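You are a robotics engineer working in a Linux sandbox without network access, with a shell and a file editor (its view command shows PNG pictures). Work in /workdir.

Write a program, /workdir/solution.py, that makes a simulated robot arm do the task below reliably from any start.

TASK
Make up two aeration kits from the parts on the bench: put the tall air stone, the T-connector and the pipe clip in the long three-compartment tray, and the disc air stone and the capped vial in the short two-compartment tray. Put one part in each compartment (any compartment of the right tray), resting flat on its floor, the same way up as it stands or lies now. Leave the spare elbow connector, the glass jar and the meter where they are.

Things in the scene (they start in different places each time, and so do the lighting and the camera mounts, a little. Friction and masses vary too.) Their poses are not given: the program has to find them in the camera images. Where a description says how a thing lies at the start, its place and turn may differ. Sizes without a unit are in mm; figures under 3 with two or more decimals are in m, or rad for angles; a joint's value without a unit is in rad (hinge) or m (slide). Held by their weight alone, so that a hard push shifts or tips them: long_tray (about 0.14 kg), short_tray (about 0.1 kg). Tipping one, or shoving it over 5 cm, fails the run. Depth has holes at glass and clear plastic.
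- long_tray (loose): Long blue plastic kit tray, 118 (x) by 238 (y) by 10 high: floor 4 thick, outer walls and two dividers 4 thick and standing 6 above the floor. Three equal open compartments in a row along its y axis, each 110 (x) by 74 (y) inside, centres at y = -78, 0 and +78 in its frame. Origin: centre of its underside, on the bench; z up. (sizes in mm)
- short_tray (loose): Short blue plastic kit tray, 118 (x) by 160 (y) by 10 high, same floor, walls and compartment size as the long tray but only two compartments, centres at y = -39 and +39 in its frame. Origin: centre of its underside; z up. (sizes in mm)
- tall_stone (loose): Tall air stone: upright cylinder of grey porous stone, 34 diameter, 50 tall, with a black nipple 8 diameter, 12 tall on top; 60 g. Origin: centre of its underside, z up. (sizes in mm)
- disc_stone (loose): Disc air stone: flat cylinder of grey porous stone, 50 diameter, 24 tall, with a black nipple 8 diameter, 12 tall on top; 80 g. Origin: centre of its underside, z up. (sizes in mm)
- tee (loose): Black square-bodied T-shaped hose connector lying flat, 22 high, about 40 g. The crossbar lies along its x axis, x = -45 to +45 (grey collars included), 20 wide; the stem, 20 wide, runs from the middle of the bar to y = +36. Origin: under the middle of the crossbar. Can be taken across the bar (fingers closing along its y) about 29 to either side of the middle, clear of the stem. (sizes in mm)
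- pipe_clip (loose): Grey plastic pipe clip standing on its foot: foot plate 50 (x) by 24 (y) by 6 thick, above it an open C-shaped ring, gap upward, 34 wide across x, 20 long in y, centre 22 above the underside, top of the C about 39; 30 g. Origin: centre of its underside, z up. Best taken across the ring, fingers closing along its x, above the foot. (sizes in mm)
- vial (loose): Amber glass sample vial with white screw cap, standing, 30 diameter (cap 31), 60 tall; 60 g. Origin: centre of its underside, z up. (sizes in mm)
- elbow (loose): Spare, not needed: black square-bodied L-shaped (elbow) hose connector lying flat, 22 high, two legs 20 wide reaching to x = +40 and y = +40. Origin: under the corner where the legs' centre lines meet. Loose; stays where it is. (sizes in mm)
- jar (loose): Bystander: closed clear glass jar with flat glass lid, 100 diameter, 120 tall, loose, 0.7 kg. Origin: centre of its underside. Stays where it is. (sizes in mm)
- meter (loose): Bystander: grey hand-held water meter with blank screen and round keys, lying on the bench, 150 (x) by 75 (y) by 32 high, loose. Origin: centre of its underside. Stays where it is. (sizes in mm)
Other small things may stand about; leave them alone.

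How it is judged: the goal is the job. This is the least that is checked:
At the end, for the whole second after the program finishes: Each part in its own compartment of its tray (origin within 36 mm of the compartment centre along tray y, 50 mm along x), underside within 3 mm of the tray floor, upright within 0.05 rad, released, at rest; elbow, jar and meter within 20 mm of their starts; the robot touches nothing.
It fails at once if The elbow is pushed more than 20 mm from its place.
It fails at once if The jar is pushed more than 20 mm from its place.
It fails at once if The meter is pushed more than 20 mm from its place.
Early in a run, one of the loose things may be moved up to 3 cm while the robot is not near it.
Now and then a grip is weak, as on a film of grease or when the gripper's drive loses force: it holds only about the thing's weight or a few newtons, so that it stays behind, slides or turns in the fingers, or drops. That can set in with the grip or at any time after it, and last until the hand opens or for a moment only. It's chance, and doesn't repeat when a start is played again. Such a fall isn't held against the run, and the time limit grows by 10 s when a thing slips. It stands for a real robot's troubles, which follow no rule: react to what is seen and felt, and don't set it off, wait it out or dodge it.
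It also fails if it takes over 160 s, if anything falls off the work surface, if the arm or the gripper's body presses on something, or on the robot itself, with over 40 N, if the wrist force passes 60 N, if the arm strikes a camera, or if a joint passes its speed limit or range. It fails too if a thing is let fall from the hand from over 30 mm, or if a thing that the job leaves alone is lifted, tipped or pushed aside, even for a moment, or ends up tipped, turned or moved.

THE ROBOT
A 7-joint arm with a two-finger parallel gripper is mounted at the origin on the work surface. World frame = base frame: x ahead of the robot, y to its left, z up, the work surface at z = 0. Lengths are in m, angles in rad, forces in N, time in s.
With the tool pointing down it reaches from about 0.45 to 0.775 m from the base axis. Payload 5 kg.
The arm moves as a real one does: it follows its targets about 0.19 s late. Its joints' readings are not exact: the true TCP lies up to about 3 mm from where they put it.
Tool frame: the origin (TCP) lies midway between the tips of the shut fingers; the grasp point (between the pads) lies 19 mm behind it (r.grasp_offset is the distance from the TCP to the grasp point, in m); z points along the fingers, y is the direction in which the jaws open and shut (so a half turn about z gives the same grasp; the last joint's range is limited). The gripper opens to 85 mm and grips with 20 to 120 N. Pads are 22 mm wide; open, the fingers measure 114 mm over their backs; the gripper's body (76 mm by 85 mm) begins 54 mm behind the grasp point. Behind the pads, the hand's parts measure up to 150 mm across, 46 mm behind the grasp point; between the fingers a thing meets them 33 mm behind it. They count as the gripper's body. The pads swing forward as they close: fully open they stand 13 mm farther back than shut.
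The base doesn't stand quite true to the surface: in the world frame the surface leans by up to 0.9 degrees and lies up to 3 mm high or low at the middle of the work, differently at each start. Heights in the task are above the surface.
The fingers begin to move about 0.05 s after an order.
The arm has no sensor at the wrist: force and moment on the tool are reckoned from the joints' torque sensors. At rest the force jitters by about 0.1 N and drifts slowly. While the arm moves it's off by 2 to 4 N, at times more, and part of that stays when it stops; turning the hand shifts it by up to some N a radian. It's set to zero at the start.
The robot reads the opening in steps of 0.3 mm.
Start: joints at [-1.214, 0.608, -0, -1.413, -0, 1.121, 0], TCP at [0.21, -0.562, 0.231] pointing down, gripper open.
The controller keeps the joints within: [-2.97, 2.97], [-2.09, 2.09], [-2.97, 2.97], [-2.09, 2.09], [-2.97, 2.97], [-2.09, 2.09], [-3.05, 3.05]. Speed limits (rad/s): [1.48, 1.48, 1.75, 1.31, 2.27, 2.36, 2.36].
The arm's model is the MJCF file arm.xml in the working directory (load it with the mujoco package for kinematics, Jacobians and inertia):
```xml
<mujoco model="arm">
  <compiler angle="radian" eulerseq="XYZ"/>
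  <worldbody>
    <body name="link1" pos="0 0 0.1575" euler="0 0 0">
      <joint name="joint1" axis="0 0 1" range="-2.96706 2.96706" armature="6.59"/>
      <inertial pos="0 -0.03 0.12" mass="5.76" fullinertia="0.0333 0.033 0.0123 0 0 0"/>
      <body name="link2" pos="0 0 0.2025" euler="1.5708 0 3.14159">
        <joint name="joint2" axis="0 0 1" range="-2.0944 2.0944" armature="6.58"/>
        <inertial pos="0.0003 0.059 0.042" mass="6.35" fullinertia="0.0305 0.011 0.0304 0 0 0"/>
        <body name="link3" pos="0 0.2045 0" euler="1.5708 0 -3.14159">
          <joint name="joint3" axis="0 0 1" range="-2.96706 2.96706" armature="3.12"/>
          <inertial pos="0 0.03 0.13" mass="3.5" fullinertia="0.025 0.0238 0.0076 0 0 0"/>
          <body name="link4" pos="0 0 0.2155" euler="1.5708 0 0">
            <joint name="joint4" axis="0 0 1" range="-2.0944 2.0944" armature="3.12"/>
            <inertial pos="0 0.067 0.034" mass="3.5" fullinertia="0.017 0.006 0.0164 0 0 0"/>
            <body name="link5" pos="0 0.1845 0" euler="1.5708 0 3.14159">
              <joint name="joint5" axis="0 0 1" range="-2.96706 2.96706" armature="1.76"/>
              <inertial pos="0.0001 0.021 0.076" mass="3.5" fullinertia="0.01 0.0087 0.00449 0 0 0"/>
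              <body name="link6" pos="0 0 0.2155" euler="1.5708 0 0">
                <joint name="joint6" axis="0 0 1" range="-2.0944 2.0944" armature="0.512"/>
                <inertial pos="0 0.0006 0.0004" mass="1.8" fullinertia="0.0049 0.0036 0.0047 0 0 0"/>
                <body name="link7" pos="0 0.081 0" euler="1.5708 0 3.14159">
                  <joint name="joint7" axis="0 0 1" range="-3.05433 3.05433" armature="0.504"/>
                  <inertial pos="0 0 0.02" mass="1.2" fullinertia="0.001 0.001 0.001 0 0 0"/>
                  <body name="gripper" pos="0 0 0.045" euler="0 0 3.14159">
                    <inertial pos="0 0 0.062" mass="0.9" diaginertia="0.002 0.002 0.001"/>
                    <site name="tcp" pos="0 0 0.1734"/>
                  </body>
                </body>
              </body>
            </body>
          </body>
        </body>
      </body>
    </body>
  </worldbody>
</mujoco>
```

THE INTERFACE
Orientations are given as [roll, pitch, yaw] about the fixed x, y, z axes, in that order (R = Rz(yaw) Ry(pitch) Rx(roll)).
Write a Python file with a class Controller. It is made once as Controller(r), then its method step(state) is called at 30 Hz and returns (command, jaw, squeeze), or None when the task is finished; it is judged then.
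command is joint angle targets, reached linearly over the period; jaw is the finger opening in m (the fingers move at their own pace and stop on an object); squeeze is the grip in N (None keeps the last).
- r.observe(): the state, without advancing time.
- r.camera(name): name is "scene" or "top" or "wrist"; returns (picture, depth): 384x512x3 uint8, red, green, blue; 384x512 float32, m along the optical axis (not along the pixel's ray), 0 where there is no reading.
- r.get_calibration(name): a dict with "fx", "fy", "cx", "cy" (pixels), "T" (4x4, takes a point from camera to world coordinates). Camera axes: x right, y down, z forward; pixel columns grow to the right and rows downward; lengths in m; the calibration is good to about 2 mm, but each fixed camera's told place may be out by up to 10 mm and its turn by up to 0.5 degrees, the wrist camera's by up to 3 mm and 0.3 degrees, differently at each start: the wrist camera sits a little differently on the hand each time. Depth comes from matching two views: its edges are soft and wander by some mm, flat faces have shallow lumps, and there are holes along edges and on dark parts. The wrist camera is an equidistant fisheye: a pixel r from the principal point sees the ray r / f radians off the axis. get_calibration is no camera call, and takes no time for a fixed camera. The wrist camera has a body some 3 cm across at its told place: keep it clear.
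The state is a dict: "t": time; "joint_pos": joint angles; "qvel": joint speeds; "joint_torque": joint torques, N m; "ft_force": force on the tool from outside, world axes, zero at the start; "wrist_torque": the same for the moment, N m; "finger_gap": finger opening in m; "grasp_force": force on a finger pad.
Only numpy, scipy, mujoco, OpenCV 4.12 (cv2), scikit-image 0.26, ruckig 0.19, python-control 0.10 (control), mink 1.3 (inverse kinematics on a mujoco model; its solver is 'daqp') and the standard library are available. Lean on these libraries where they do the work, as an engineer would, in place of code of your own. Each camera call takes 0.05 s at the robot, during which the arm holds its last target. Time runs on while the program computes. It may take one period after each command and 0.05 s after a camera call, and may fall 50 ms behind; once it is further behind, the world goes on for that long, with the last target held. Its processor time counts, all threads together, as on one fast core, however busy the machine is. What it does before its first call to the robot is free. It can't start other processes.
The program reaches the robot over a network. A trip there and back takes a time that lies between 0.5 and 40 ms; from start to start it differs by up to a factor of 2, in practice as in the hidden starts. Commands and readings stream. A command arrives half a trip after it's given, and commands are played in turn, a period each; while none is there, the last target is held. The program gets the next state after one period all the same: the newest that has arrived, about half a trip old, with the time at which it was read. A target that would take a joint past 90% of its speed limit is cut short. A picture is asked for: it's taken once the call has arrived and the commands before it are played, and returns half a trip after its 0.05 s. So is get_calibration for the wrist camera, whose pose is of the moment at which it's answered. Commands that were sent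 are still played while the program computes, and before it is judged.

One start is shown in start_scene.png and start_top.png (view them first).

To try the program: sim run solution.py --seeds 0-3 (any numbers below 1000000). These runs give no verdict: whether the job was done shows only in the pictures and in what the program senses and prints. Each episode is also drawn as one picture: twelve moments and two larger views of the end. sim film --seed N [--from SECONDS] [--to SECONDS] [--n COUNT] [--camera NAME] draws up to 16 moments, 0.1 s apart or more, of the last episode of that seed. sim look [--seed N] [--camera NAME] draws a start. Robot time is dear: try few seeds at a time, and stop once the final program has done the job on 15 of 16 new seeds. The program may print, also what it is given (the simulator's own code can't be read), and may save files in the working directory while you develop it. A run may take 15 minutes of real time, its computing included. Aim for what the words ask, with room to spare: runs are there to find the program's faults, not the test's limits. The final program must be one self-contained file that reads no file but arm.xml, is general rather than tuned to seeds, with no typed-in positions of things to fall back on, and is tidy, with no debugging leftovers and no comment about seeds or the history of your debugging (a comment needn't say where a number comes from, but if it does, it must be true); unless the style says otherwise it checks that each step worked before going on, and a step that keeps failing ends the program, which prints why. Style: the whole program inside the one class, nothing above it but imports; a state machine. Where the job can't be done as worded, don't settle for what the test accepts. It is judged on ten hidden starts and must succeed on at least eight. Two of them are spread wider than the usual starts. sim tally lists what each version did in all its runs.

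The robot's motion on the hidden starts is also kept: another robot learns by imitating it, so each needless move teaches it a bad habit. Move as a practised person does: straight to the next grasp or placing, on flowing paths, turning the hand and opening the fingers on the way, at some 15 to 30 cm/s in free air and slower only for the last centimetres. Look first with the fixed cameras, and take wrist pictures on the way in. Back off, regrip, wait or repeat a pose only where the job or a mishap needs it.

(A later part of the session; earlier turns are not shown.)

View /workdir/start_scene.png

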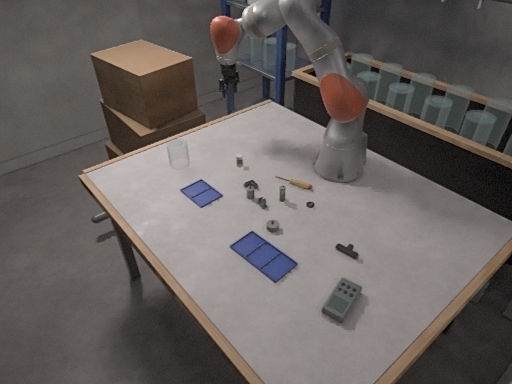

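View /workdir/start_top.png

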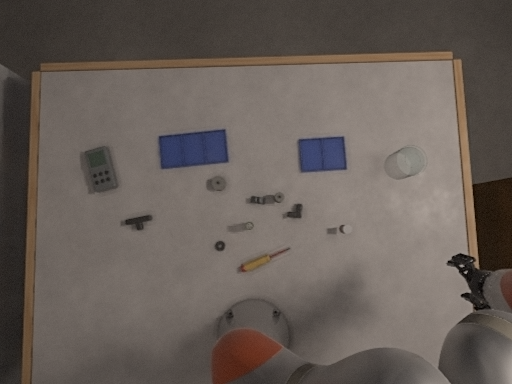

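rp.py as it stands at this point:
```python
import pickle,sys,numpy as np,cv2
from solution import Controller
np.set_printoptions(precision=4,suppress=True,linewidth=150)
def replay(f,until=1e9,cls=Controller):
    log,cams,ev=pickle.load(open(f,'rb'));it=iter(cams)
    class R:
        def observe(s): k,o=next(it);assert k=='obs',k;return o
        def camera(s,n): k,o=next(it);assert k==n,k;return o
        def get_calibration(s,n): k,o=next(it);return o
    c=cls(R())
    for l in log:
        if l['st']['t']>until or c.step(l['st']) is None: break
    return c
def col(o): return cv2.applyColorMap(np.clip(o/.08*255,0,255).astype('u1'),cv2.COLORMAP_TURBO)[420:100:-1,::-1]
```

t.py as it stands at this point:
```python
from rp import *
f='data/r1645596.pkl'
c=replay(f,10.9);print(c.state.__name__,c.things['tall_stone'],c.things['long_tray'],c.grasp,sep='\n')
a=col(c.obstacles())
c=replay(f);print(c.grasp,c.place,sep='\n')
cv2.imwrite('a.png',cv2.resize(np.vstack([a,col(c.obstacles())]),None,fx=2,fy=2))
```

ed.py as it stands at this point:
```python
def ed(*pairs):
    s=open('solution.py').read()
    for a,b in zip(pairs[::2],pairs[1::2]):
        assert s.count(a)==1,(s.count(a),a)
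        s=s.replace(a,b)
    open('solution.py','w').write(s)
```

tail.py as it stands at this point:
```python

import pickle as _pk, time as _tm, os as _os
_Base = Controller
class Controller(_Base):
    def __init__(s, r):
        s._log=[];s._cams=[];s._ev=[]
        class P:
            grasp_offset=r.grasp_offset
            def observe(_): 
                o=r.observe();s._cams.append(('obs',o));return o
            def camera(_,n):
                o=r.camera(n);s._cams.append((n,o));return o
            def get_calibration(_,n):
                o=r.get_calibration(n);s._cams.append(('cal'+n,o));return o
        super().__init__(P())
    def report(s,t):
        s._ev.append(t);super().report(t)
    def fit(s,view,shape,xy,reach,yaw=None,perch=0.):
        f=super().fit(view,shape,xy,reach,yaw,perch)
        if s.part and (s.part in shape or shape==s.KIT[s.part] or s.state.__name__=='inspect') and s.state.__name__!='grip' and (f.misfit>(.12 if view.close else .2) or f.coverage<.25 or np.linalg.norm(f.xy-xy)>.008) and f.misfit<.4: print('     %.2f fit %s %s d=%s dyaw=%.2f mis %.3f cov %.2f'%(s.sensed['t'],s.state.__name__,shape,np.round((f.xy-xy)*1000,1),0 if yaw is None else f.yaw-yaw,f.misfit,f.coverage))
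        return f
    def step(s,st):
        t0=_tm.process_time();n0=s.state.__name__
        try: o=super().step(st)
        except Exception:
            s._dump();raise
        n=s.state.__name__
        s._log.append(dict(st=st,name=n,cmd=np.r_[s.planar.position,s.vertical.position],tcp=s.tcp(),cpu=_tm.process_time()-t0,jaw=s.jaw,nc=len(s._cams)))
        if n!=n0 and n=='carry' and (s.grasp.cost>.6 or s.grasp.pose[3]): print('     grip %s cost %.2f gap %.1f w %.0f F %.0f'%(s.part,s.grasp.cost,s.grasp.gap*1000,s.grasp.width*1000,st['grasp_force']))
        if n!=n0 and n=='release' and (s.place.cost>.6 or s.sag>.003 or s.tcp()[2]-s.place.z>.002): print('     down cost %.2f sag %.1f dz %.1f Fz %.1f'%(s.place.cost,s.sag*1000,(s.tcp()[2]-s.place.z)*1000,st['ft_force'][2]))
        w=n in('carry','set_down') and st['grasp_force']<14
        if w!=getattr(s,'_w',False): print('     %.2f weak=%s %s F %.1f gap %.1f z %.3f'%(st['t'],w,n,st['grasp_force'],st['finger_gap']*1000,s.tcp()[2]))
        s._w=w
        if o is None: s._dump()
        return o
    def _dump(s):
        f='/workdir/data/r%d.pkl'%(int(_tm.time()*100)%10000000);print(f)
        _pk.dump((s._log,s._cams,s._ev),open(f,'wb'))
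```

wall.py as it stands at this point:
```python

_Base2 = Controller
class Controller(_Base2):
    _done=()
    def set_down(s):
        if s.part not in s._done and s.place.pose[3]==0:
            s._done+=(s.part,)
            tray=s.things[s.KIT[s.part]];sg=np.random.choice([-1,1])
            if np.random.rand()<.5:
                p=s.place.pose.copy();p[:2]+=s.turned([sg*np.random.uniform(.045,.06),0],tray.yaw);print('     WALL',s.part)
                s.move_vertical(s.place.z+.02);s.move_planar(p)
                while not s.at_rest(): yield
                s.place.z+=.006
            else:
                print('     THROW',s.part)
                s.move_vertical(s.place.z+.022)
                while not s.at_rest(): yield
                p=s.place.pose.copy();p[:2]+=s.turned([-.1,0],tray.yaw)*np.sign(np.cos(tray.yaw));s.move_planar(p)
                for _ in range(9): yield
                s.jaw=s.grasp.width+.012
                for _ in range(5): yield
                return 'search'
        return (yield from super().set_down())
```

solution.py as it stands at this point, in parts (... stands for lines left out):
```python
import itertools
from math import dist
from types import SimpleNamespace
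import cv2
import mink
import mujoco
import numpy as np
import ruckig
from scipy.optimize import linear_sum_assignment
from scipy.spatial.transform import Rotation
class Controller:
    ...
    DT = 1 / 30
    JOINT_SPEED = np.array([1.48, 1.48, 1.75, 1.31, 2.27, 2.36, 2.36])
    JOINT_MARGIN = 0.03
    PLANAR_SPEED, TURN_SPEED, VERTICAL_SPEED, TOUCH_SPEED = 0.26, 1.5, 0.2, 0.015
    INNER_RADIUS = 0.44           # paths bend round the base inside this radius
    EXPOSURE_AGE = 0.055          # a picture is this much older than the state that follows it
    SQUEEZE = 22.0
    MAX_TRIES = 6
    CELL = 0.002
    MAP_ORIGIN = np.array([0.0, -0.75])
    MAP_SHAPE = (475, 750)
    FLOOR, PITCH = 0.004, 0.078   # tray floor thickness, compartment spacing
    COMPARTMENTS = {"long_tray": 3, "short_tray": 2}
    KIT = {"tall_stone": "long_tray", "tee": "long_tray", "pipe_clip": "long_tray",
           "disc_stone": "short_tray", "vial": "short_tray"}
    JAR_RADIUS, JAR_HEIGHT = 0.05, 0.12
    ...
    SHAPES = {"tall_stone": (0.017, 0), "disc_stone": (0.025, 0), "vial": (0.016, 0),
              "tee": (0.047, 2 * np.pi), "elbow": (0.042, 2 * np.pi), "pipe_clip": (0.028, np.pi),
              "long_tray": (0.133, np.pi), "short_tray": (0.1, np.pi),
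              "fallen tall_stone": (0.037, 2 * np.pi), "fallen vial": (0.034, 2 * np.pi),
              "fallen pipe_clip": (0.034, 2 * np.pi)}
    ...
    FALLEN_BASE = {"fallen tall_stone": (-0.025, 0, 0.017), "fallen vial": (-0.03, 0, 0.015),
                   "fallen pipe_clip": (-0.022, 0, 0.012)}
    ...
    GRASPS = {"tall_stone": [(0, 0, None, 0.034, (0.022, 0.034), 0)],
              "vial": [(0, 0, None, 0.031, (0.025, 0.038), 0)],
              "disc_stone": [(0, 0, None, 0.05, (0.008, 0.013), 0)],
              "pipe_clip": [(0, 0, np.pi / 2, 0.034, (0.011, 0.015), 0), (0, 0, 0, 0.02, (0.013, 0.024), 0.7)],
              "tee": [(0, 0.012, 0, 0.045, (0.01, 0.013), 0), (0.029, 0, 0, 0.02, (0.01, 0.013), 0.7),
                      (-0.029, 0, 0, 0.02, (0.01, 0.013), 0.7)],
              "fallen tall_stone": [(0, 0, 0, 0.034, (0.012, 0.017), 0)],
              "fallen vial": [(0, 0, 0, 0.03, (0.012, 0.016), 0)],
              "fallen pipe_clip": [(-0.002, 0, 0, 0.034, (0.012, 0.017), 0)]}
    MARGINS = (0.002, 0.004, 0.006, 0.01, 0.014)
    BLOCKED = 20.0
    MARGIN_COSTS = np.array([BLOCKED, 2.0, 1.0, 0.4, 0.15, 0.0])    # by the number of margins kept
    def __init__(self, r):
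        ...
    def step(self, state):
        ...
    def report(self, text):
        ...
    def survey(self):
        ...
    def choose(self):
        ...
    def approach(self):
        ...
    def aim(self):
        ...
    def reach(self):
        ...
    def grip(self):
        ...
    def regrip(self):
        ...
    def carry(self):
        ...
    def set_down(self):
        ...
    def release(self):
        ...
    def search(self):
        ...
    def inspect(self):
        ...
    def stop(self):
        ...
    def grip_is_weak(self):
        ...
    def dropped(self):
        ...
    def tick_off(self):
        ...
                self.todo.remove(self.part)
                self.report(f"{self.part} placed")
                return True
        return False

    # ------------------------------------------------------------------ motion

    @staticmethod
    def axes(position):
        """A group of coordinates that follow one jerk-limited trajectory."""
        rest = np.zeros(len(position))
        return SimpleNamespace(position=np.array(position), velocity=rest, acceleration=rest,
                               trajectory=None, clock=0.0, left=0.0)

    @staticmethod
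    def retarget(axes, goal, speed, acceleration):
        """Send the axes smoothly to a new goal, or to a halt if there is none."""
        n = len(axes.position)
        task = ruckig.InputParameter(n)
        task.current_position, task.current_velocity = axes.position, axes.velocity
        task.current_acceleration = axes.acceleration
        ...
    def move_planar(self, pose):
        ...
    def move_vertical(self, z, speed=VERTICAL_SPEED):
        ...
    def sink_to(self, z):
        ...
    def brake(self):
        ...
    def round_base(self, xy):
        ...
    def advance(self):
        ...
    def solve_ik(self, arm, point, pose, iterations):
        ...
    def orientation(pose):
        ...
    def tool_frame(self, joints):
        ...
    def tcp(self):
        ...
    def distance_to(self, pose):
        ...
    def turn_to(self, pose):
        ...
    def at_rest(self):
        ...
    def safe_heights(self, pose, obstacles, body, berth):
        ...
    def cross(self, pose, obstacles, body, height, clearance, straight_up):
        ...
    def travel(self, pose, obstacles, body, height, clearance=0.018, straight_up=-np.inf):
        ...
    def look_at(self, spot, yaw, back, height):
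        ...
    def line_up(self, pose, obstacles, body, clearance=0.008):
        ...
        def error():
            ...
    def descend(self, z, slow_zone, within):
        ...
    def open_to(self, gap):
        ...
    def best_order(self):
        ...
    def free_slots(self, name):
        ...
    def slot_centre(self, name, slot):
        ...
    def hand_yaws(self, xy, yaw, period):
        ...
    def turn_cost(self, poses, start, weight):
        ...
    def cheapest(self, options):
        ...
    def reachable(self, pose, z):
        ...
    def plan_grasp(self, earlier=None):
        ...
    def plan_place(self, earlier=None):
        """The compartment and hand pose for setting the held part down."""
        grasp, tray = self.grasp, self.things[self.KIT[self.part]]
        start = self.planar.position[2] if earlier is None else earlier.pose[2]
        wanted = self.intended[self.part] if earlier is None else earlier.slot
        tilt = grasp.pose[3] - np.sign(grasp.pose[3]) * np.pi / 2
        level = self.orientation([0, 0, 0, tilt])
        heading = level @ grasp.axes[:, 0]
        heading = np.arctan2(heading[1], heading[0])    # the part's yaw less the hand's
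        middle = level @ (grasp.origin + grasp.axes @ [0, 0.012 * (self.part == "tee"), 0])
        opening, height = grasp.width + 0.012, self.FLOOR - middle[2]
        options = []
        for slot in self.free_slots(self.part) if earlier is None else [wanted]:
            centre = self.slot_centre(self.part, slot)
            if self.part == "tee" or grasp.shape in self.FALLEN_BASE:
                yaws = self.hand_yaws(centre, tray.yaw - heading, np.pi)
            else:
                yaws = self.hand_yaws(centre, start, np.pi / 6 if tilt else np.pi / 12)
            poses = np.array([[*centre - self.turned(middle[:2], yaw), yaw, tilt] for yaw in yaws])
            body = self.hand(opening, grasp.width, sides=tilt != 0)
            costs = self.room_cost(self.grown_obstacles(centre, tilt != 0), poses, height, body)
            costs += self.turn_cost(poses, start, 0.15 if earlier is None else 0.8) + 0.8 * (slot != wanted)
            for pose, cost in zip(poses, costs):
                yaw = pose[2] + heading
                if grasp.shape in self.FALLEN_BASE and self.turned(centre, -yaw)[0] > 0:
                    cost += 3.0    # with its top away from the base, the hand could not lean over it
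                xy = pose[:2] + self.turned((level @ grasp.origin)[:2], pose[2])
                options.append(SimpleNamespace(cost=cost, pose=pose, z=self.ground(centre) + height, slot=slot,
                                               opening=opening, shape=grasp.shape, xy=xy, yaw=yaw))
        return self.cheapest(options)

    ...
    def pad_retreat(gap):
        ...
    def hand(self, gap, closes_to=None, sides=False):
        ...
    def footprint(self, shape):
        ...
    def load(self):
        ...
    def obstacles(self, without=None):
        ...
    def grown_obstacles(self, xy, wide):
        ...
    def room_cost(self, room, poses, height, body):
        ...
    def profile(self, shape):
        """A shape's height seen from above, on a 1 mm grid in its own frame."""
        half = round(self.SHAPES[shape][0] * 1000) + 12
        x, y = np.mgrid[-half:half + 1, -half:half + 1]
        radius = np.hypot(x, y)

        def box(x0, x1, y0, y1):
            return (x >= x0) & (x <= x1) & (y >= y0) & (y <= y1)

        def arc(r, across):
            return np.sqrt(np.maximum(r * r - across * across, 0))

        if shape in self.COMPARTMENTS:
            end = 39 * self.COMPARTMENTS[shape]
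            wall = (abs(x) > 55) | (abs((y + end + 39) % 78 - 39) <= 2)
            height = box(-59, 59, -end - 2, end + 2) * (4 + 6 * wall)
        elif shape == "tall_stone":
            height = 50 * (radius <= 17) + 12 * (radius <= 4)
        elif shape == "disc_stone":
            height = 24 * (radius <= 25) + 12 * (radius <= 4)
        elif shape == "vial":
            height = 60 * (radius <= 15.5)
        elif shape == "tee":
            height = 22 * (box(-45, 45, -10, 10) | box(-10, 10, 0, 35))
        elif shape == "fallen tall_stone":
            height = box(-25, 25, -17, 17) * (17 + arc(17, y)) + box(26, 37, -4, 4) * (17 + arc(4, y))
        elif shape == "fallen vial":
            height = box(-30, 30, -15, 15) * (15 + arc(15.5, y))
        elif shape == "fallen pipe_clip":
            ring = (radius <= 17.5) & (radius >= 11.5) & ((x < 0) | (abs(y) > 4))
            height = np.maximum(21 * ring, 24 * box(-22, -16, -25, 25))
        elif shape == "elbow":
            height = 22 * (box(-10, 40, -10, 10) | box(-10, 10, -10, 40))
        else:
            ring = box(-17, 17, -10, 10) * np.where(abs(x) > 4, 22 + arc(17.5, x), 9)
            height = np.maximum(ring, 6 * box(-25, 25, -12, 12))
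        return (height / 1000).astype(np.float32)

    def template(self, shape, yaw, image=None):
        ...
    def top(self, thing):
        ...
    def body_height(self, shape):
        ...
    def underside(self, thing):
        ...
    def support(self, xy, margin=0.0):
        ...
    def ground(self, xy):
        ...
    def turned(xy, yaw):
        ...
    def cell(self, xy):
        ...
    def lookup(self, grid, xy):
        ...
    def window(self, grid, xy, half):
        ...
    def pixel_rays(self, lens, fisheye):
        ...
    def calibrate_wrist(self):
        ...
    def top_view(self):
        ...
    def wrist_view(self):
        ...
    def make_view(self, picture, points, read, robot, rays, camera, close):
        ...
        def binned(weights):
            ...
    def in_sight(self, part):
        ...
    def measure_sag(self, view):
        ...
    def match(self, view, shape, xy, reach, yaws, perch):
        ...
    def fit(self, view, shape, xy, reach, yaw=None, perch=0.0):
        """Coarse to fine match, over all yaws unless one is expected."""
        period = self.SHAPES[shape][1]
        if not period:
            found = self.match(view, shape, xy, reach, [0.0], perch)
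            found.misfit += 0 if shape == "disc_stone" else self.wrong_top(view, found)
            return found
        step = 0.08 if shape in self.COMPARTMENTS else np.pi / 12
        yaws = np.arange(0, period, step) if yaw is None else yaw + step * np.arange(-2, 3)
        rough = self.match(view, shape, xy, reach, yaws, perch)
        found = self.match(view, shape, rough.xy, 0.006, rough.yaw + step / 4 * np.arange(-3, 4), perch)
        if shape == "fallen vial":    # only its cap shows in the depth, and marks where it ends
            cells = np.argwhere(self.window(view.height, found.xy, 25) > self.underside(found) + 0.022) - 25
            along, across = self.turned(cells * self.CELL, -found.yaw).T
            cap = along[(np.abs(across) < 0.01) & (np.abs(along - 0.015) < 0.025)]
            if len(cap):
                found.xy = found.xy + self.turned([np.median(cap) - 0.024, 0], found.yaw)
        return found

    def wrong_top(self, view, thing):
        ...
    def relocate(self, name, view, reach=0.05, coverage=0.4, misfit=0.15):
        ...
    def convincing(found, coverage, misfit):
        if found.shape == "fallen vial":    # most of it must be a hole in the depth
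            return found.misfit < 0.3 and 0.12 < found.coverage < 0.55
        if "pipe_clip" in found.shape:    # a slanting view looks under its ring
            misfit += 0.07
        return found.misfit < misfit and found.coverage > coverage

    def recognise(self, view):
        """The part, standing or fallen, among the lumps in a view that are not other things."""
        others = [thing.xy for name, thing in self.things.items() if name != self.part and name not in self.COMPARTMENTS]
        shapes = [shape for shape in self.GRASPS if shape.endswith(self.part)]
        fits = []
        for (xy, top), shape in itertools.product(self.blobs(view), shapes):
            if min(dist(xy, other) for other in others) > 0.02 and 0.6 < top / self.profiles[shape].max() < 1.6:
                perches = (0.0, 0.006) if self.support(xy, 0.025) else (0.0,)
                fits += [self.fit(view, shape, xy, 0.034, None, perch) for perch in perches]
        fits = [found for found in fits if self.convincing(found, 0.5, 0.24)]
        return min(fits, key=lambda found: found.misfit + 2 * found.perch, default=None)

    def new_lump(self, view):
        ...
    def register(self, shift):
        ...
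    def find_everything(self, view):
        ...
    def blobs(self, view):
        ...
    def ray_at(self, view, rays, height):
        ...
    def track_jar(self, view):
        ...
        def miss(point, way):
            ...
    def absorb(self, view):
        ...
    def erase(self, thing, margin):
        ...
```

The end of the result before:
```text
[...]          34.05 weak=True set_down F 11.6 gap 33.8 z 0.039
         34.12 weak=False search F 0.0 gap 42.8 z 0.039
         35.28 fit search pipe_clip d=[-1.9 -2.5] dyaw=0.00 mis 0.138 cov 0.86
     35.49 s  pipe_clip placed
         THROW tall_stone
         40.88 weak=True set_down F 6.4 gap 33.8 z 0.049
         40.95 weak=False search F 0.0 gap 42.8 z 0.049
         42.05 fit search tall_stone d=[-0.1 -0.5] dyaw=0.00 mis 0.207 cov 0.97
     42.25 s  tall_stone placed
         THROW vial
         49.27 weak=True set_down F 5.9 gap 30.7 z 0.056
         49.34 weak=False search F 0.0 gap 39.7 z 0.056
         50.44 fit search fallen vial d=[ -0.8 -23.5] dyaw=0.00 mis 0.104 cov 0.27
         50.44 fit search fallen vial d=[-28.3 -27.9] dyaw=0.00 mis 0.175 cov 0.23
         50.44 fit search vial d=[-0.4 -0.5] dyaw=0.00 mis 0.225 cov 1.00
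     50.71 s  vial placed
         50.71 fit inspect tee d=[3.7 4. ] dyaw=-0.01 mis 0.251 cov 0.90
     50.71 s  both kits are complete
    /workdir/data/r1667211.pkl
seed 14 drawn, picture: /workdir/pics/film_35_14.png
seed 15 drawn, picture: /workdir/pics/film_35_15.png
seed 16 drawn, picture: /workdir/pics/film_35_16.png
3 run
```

```bash
cd /workdir; rm data/r1681773.pkl; cat > t.py <<'E'
from rp import *
import matplotlib;matplotlib.use('agg');import matplotlib.pyplot as plt
fig,a=plt.subplots(3,4,figsize=(16,12))
for j,(f,t) in enumerate((('data/r1670486.pkl',36.5),('data/r1600485.pkl',41.2),('data/r1667211.pkl',50.4),('data/r1670486.pkl',46.7))):
    c=replay(f,1.2);log,cams,_=pickle.load(open(f,'rb'))
    k=min((i for i in range(3,len(cams)-1) if cams[i][0]=='wrist'),key=lambda i:abs(cams[i+1][1]['t']-t))
    it=iter(cams[k-1:k+2])
    class R:
        def observe(s): return next(it)[1]
        def camera(s,n): return next(it)[1]
    c.r=R();v=c.wrist_view();c.part='vial';c.relocate('short_tray',v)
    c.things={n:x for n,x in c.things.items() if 'tray' in n or n=='elbow'}
    r=c.recognise(v);print(r)
    T=c.template(r.shape,r.yaw);n=len(T)//2;h=np.where(c.window(v.known,r.xy,n),c.window(v.height,r.xy,n)-c.support(r.xy),np.nan)
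    a[0,j].imshow(cams[k][1][0]);a[1,j].imshow(h,vmin=0,vmax=.045);a[1,j].contour(T,[.005],colors='r');a[2,j].imshow(h-T,vmin=-.03,vmax=.03,cmap='bwr')
plt.tight_layout();plt.savefig('a.png')
E
python t.py
```

View /workdir/a.png

```text
namespace(shape='fallen vial', xy=array([ 0.5983, -0.1406]), yaw=np.float64(0.015675229637185664), perch=0.0, misfit=np.float32(0.23431589), coverage=np.float32(0.30099934))
namespace(shape='fallen vial', xy=array([ 0.5009, -0.1734]), yaw=np.float64(1.5220399511799583), perch=0.0, misfit=np.float32(0.18994519), coverage=np.float32(0.32080877))
namespace(shape='vial', xy=array([ 0.6293, -0.1366]), yaw=np.float64(0.0), perch=0.0, misfit=np.float32(0.060035262), coverage=np.float32(0.9967286))
namespace(shape='vial', xy=array([ 0.6039, -0.1446]), yaw=np.float64(0.0), perch=0.0, misfit=np.float32(0.048478976), coverage=np.float32(0.98918307))
```

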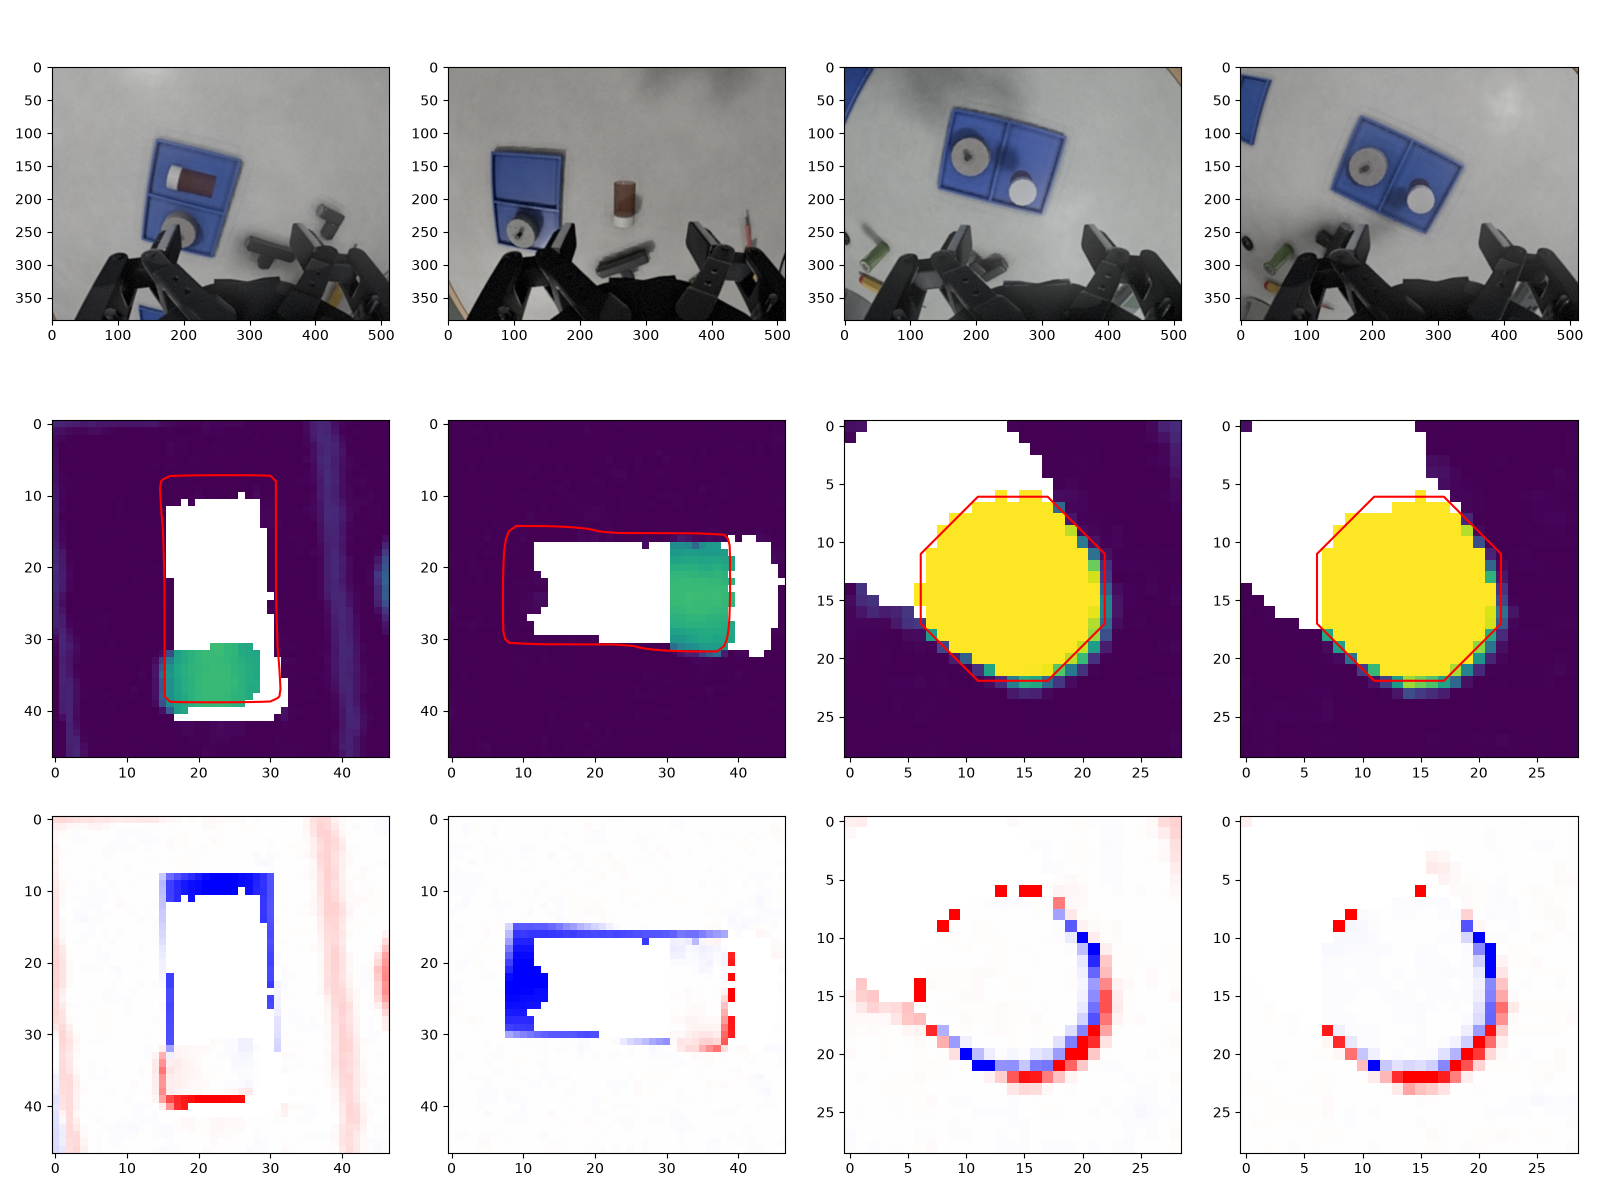

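```bash
cd /workdir; python - <<'E'
from ed import ed
ed('''        elif shape == "fallen vial":
            height = box(-30, 30, -15, 15) * (15 + arc(15.5, y))''','''        elif shape == "fallen vial":    # the glass as slim as the hole that it leaves in the depth
            height = (box(-20, 16, -11, 11) | box(16, 30, -15, 15)) * (15 + arc(15.5, y))''',
'np.median(cap) - 0.024','np.median(cap) - 0.023',
'found.misfit < 0.3 and 0.12 < found.coverage < 0.55','found.misfit < 0.25 and 0.15 < found.coverage < 0.6',
'found.misfit + 2 * found.perch,','found.misfit + 2 * found.perch + 0.08 * (found.shape != self.part),',
'''            if self.part == "tee" or grasp.shape in self.FALLEN_BASE:
''','''            if self.part == "tee":
''',
'''            for pose, cost in zip(poses, costs):
                yaw = pose[2] + heading
                if grasp.shape in self.FALLEN_BASE and self.turned(centre, -yaw)[0] > 0:
                    cost += 3.0    # with its top away from the base, the hand could not lean over it
''','''            if grasp.shape in self.FALLEN_BASE:
                costs += self.leaning_cost(centre, yaws + heading)
            for pose, cost in zip(poses, costs):
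''','xy=xy, yaw=yaw))','xy=xy, yaw=pose[2] + heading))',
'''    @staticmethod
    def pad_retreat''','''    def leaning_cost(self, xy, headings):
        """How hard it will be to lean the hand over a part that is laid at xy with its top to each heading."""
        poses = np.array([[*xy, heading + np.pi, -0.8] for heading in headings])
        body = self.hand(self.grasp.opening, self.grasp.width, sides=True)
        room = self.room_cost(self.grown_obstacles(xy, True), poses, self.FLOOR + 0.016, body)
        wrist = np.hypot(*(xy + 0.215 * np.c_[np.cos(headings), np.sin(headings)]).T)
        return np.minimum(room, 4.0) + 40 * np.clip(np.abs(wrist - 0.58) - 0.1, 0, 0.15)

    @staticmethod
    def pad_retreat''')
E
sed -i 's/_pk.dump((s._log,s._cams,s._ev)/_pk.dump((s._log,s._cams[:120],s._ev)/' tail.py
python t.py
sed -i "s/if np.random.rand()<.5:/if s.part in ('disc_stone','tee'): return (yield from super().set_down())\n            if np.random.rand()<.8:/; s/np.random.uniform(.045,.06)/np.random.uniform(.055,.064)/" wall.py
cat solution.py tail.py wall.py > dbgwall.py; sim run dbgwall.py --seeds 15,17 | grep -v ' fit '
```

```text
namespace(shape='fallen vial', xy=array([ 0.5996, -0.1406]), yaw=np.float64(-0.031282092236133575), perch=0.0, misfit=np.float32(0.09032577), coverage=np.float32(0.34760422))
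namespace(shape='fallen vial', xy=array([ 0.5016, -0.1721]), yaw=np.float64(1.5504055328726736), perch=0.0, misfit=np.float32(0.10747537), coverage=np.float32(0.37095284))
namespace(shape='vial', xy=array([ 0.6293, -0.1366]), yaw=np.float64(0.0), perch=0.0, misfit=np.float32(0.060035262), coverage=np.float32(0.9967286))
namespace(shape='vial', xy=array([ 0.6039, -0.1446]), yaw=np.float64(0.0), perch=0.0, misfit=np.float32(0.048478976), coverage=np.float32(0.98918307))
seed 15: ran (77.05 s, 1.43 s of it while the program computed)
  peaks (forces smoothed over 0.04 s; joint_speed as a share of its limit): {'wrist_N': 22.21, 'joint_speed': 0.72}
  printed:
      9.24 s  disc_stone placed
         WALL pipe_clip
     17.77 s  pipe_clip is not standing where it was put
     23.70 s  pipe_clip placed
     29.88 s  tee placed
         WALL tall_stone
     36.56 s  tall_stone is not standing where it was put
         grip tall_stone cost 3.01 gap 32.8 w 34 F 23
         39.99 weak=True carry F 7.1 gap 33.5 z 0.017
         40.09 weak=False carry F 22.0 gap 31.4 z 0.028
         down cost 0.06 sag 7.0 dz 7.6 Fz 18.2
         grip tall_stone cost 0.21 gap 32.8 w 34 F 24
     53.46 s  tall_stone placed
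         WALL vial
     61.63 s  vial is not standing where it was put
     75.46 s  giving up: cannot find vial in a pose that the hand can put right
    /workdir/data/r1707188.pkl
seed 17: ran (83.1 s, 1.78 s of it while the program computed)
  peaks (forces smoothed over 0.04 s; joint_speed as a share of its limit): {'wrist_N': 13.28, 'joint_speed': 0.75}
  printed:
         WALL vial
     10.19 s  vial is not standing where it was put
         grip vial cost 3.06 gap 28.6 w 30 F 24
         grip vial cost 0.45 gap 28.6 w 30 F 23
     28.25 s  vial placed
     34.40 s  disc_stone placed
     41.98 s  tee placed
         WALL tall_stone
     49.77 s  tall_stone is not standing where it was put
         grip tall_stone cost 3.01 gap 32.8 w 34 F 22
         grip tall_stone cost 0.29 gap 32.8 w 34 F 24
     67.20 s  tall_stone placed
         WALL pipe_clip
     75.03 s  pipe_clip is not standing where it was put
         down cost 0.06 sag 0.0 dz 6.2 Fz 8.0
     80.74 s  pipe_clip placed
     81.31 s  both kits are complete
    /workdir/data/r1704215.pkl
seed 15 drawn, picture: /workdir/pics/film_37_15.png
seed 17 drawn, picture: /workdir/pics/film_37_17.png
2 run
```

View /workdir/pics/film_37_15.png

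```bash
cd /workdir; sim film --seed 15 --from 61 --to 72 --n 12 --camera wrist
```

View /workdir/pics/part_3_15.png

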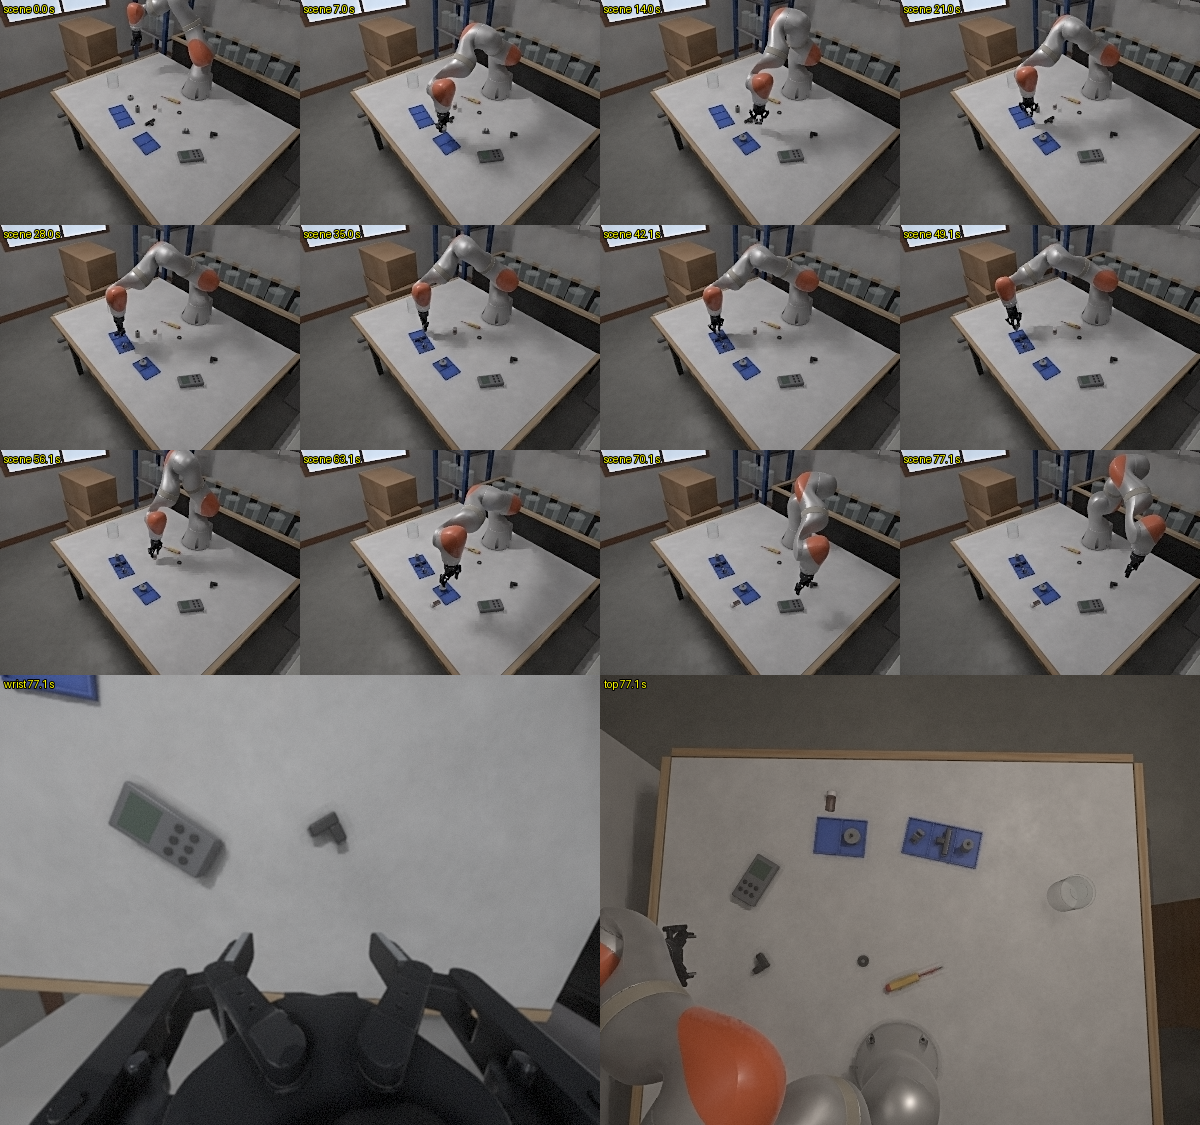

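```text
picture: /workdir/pics/part_3_15.png
```

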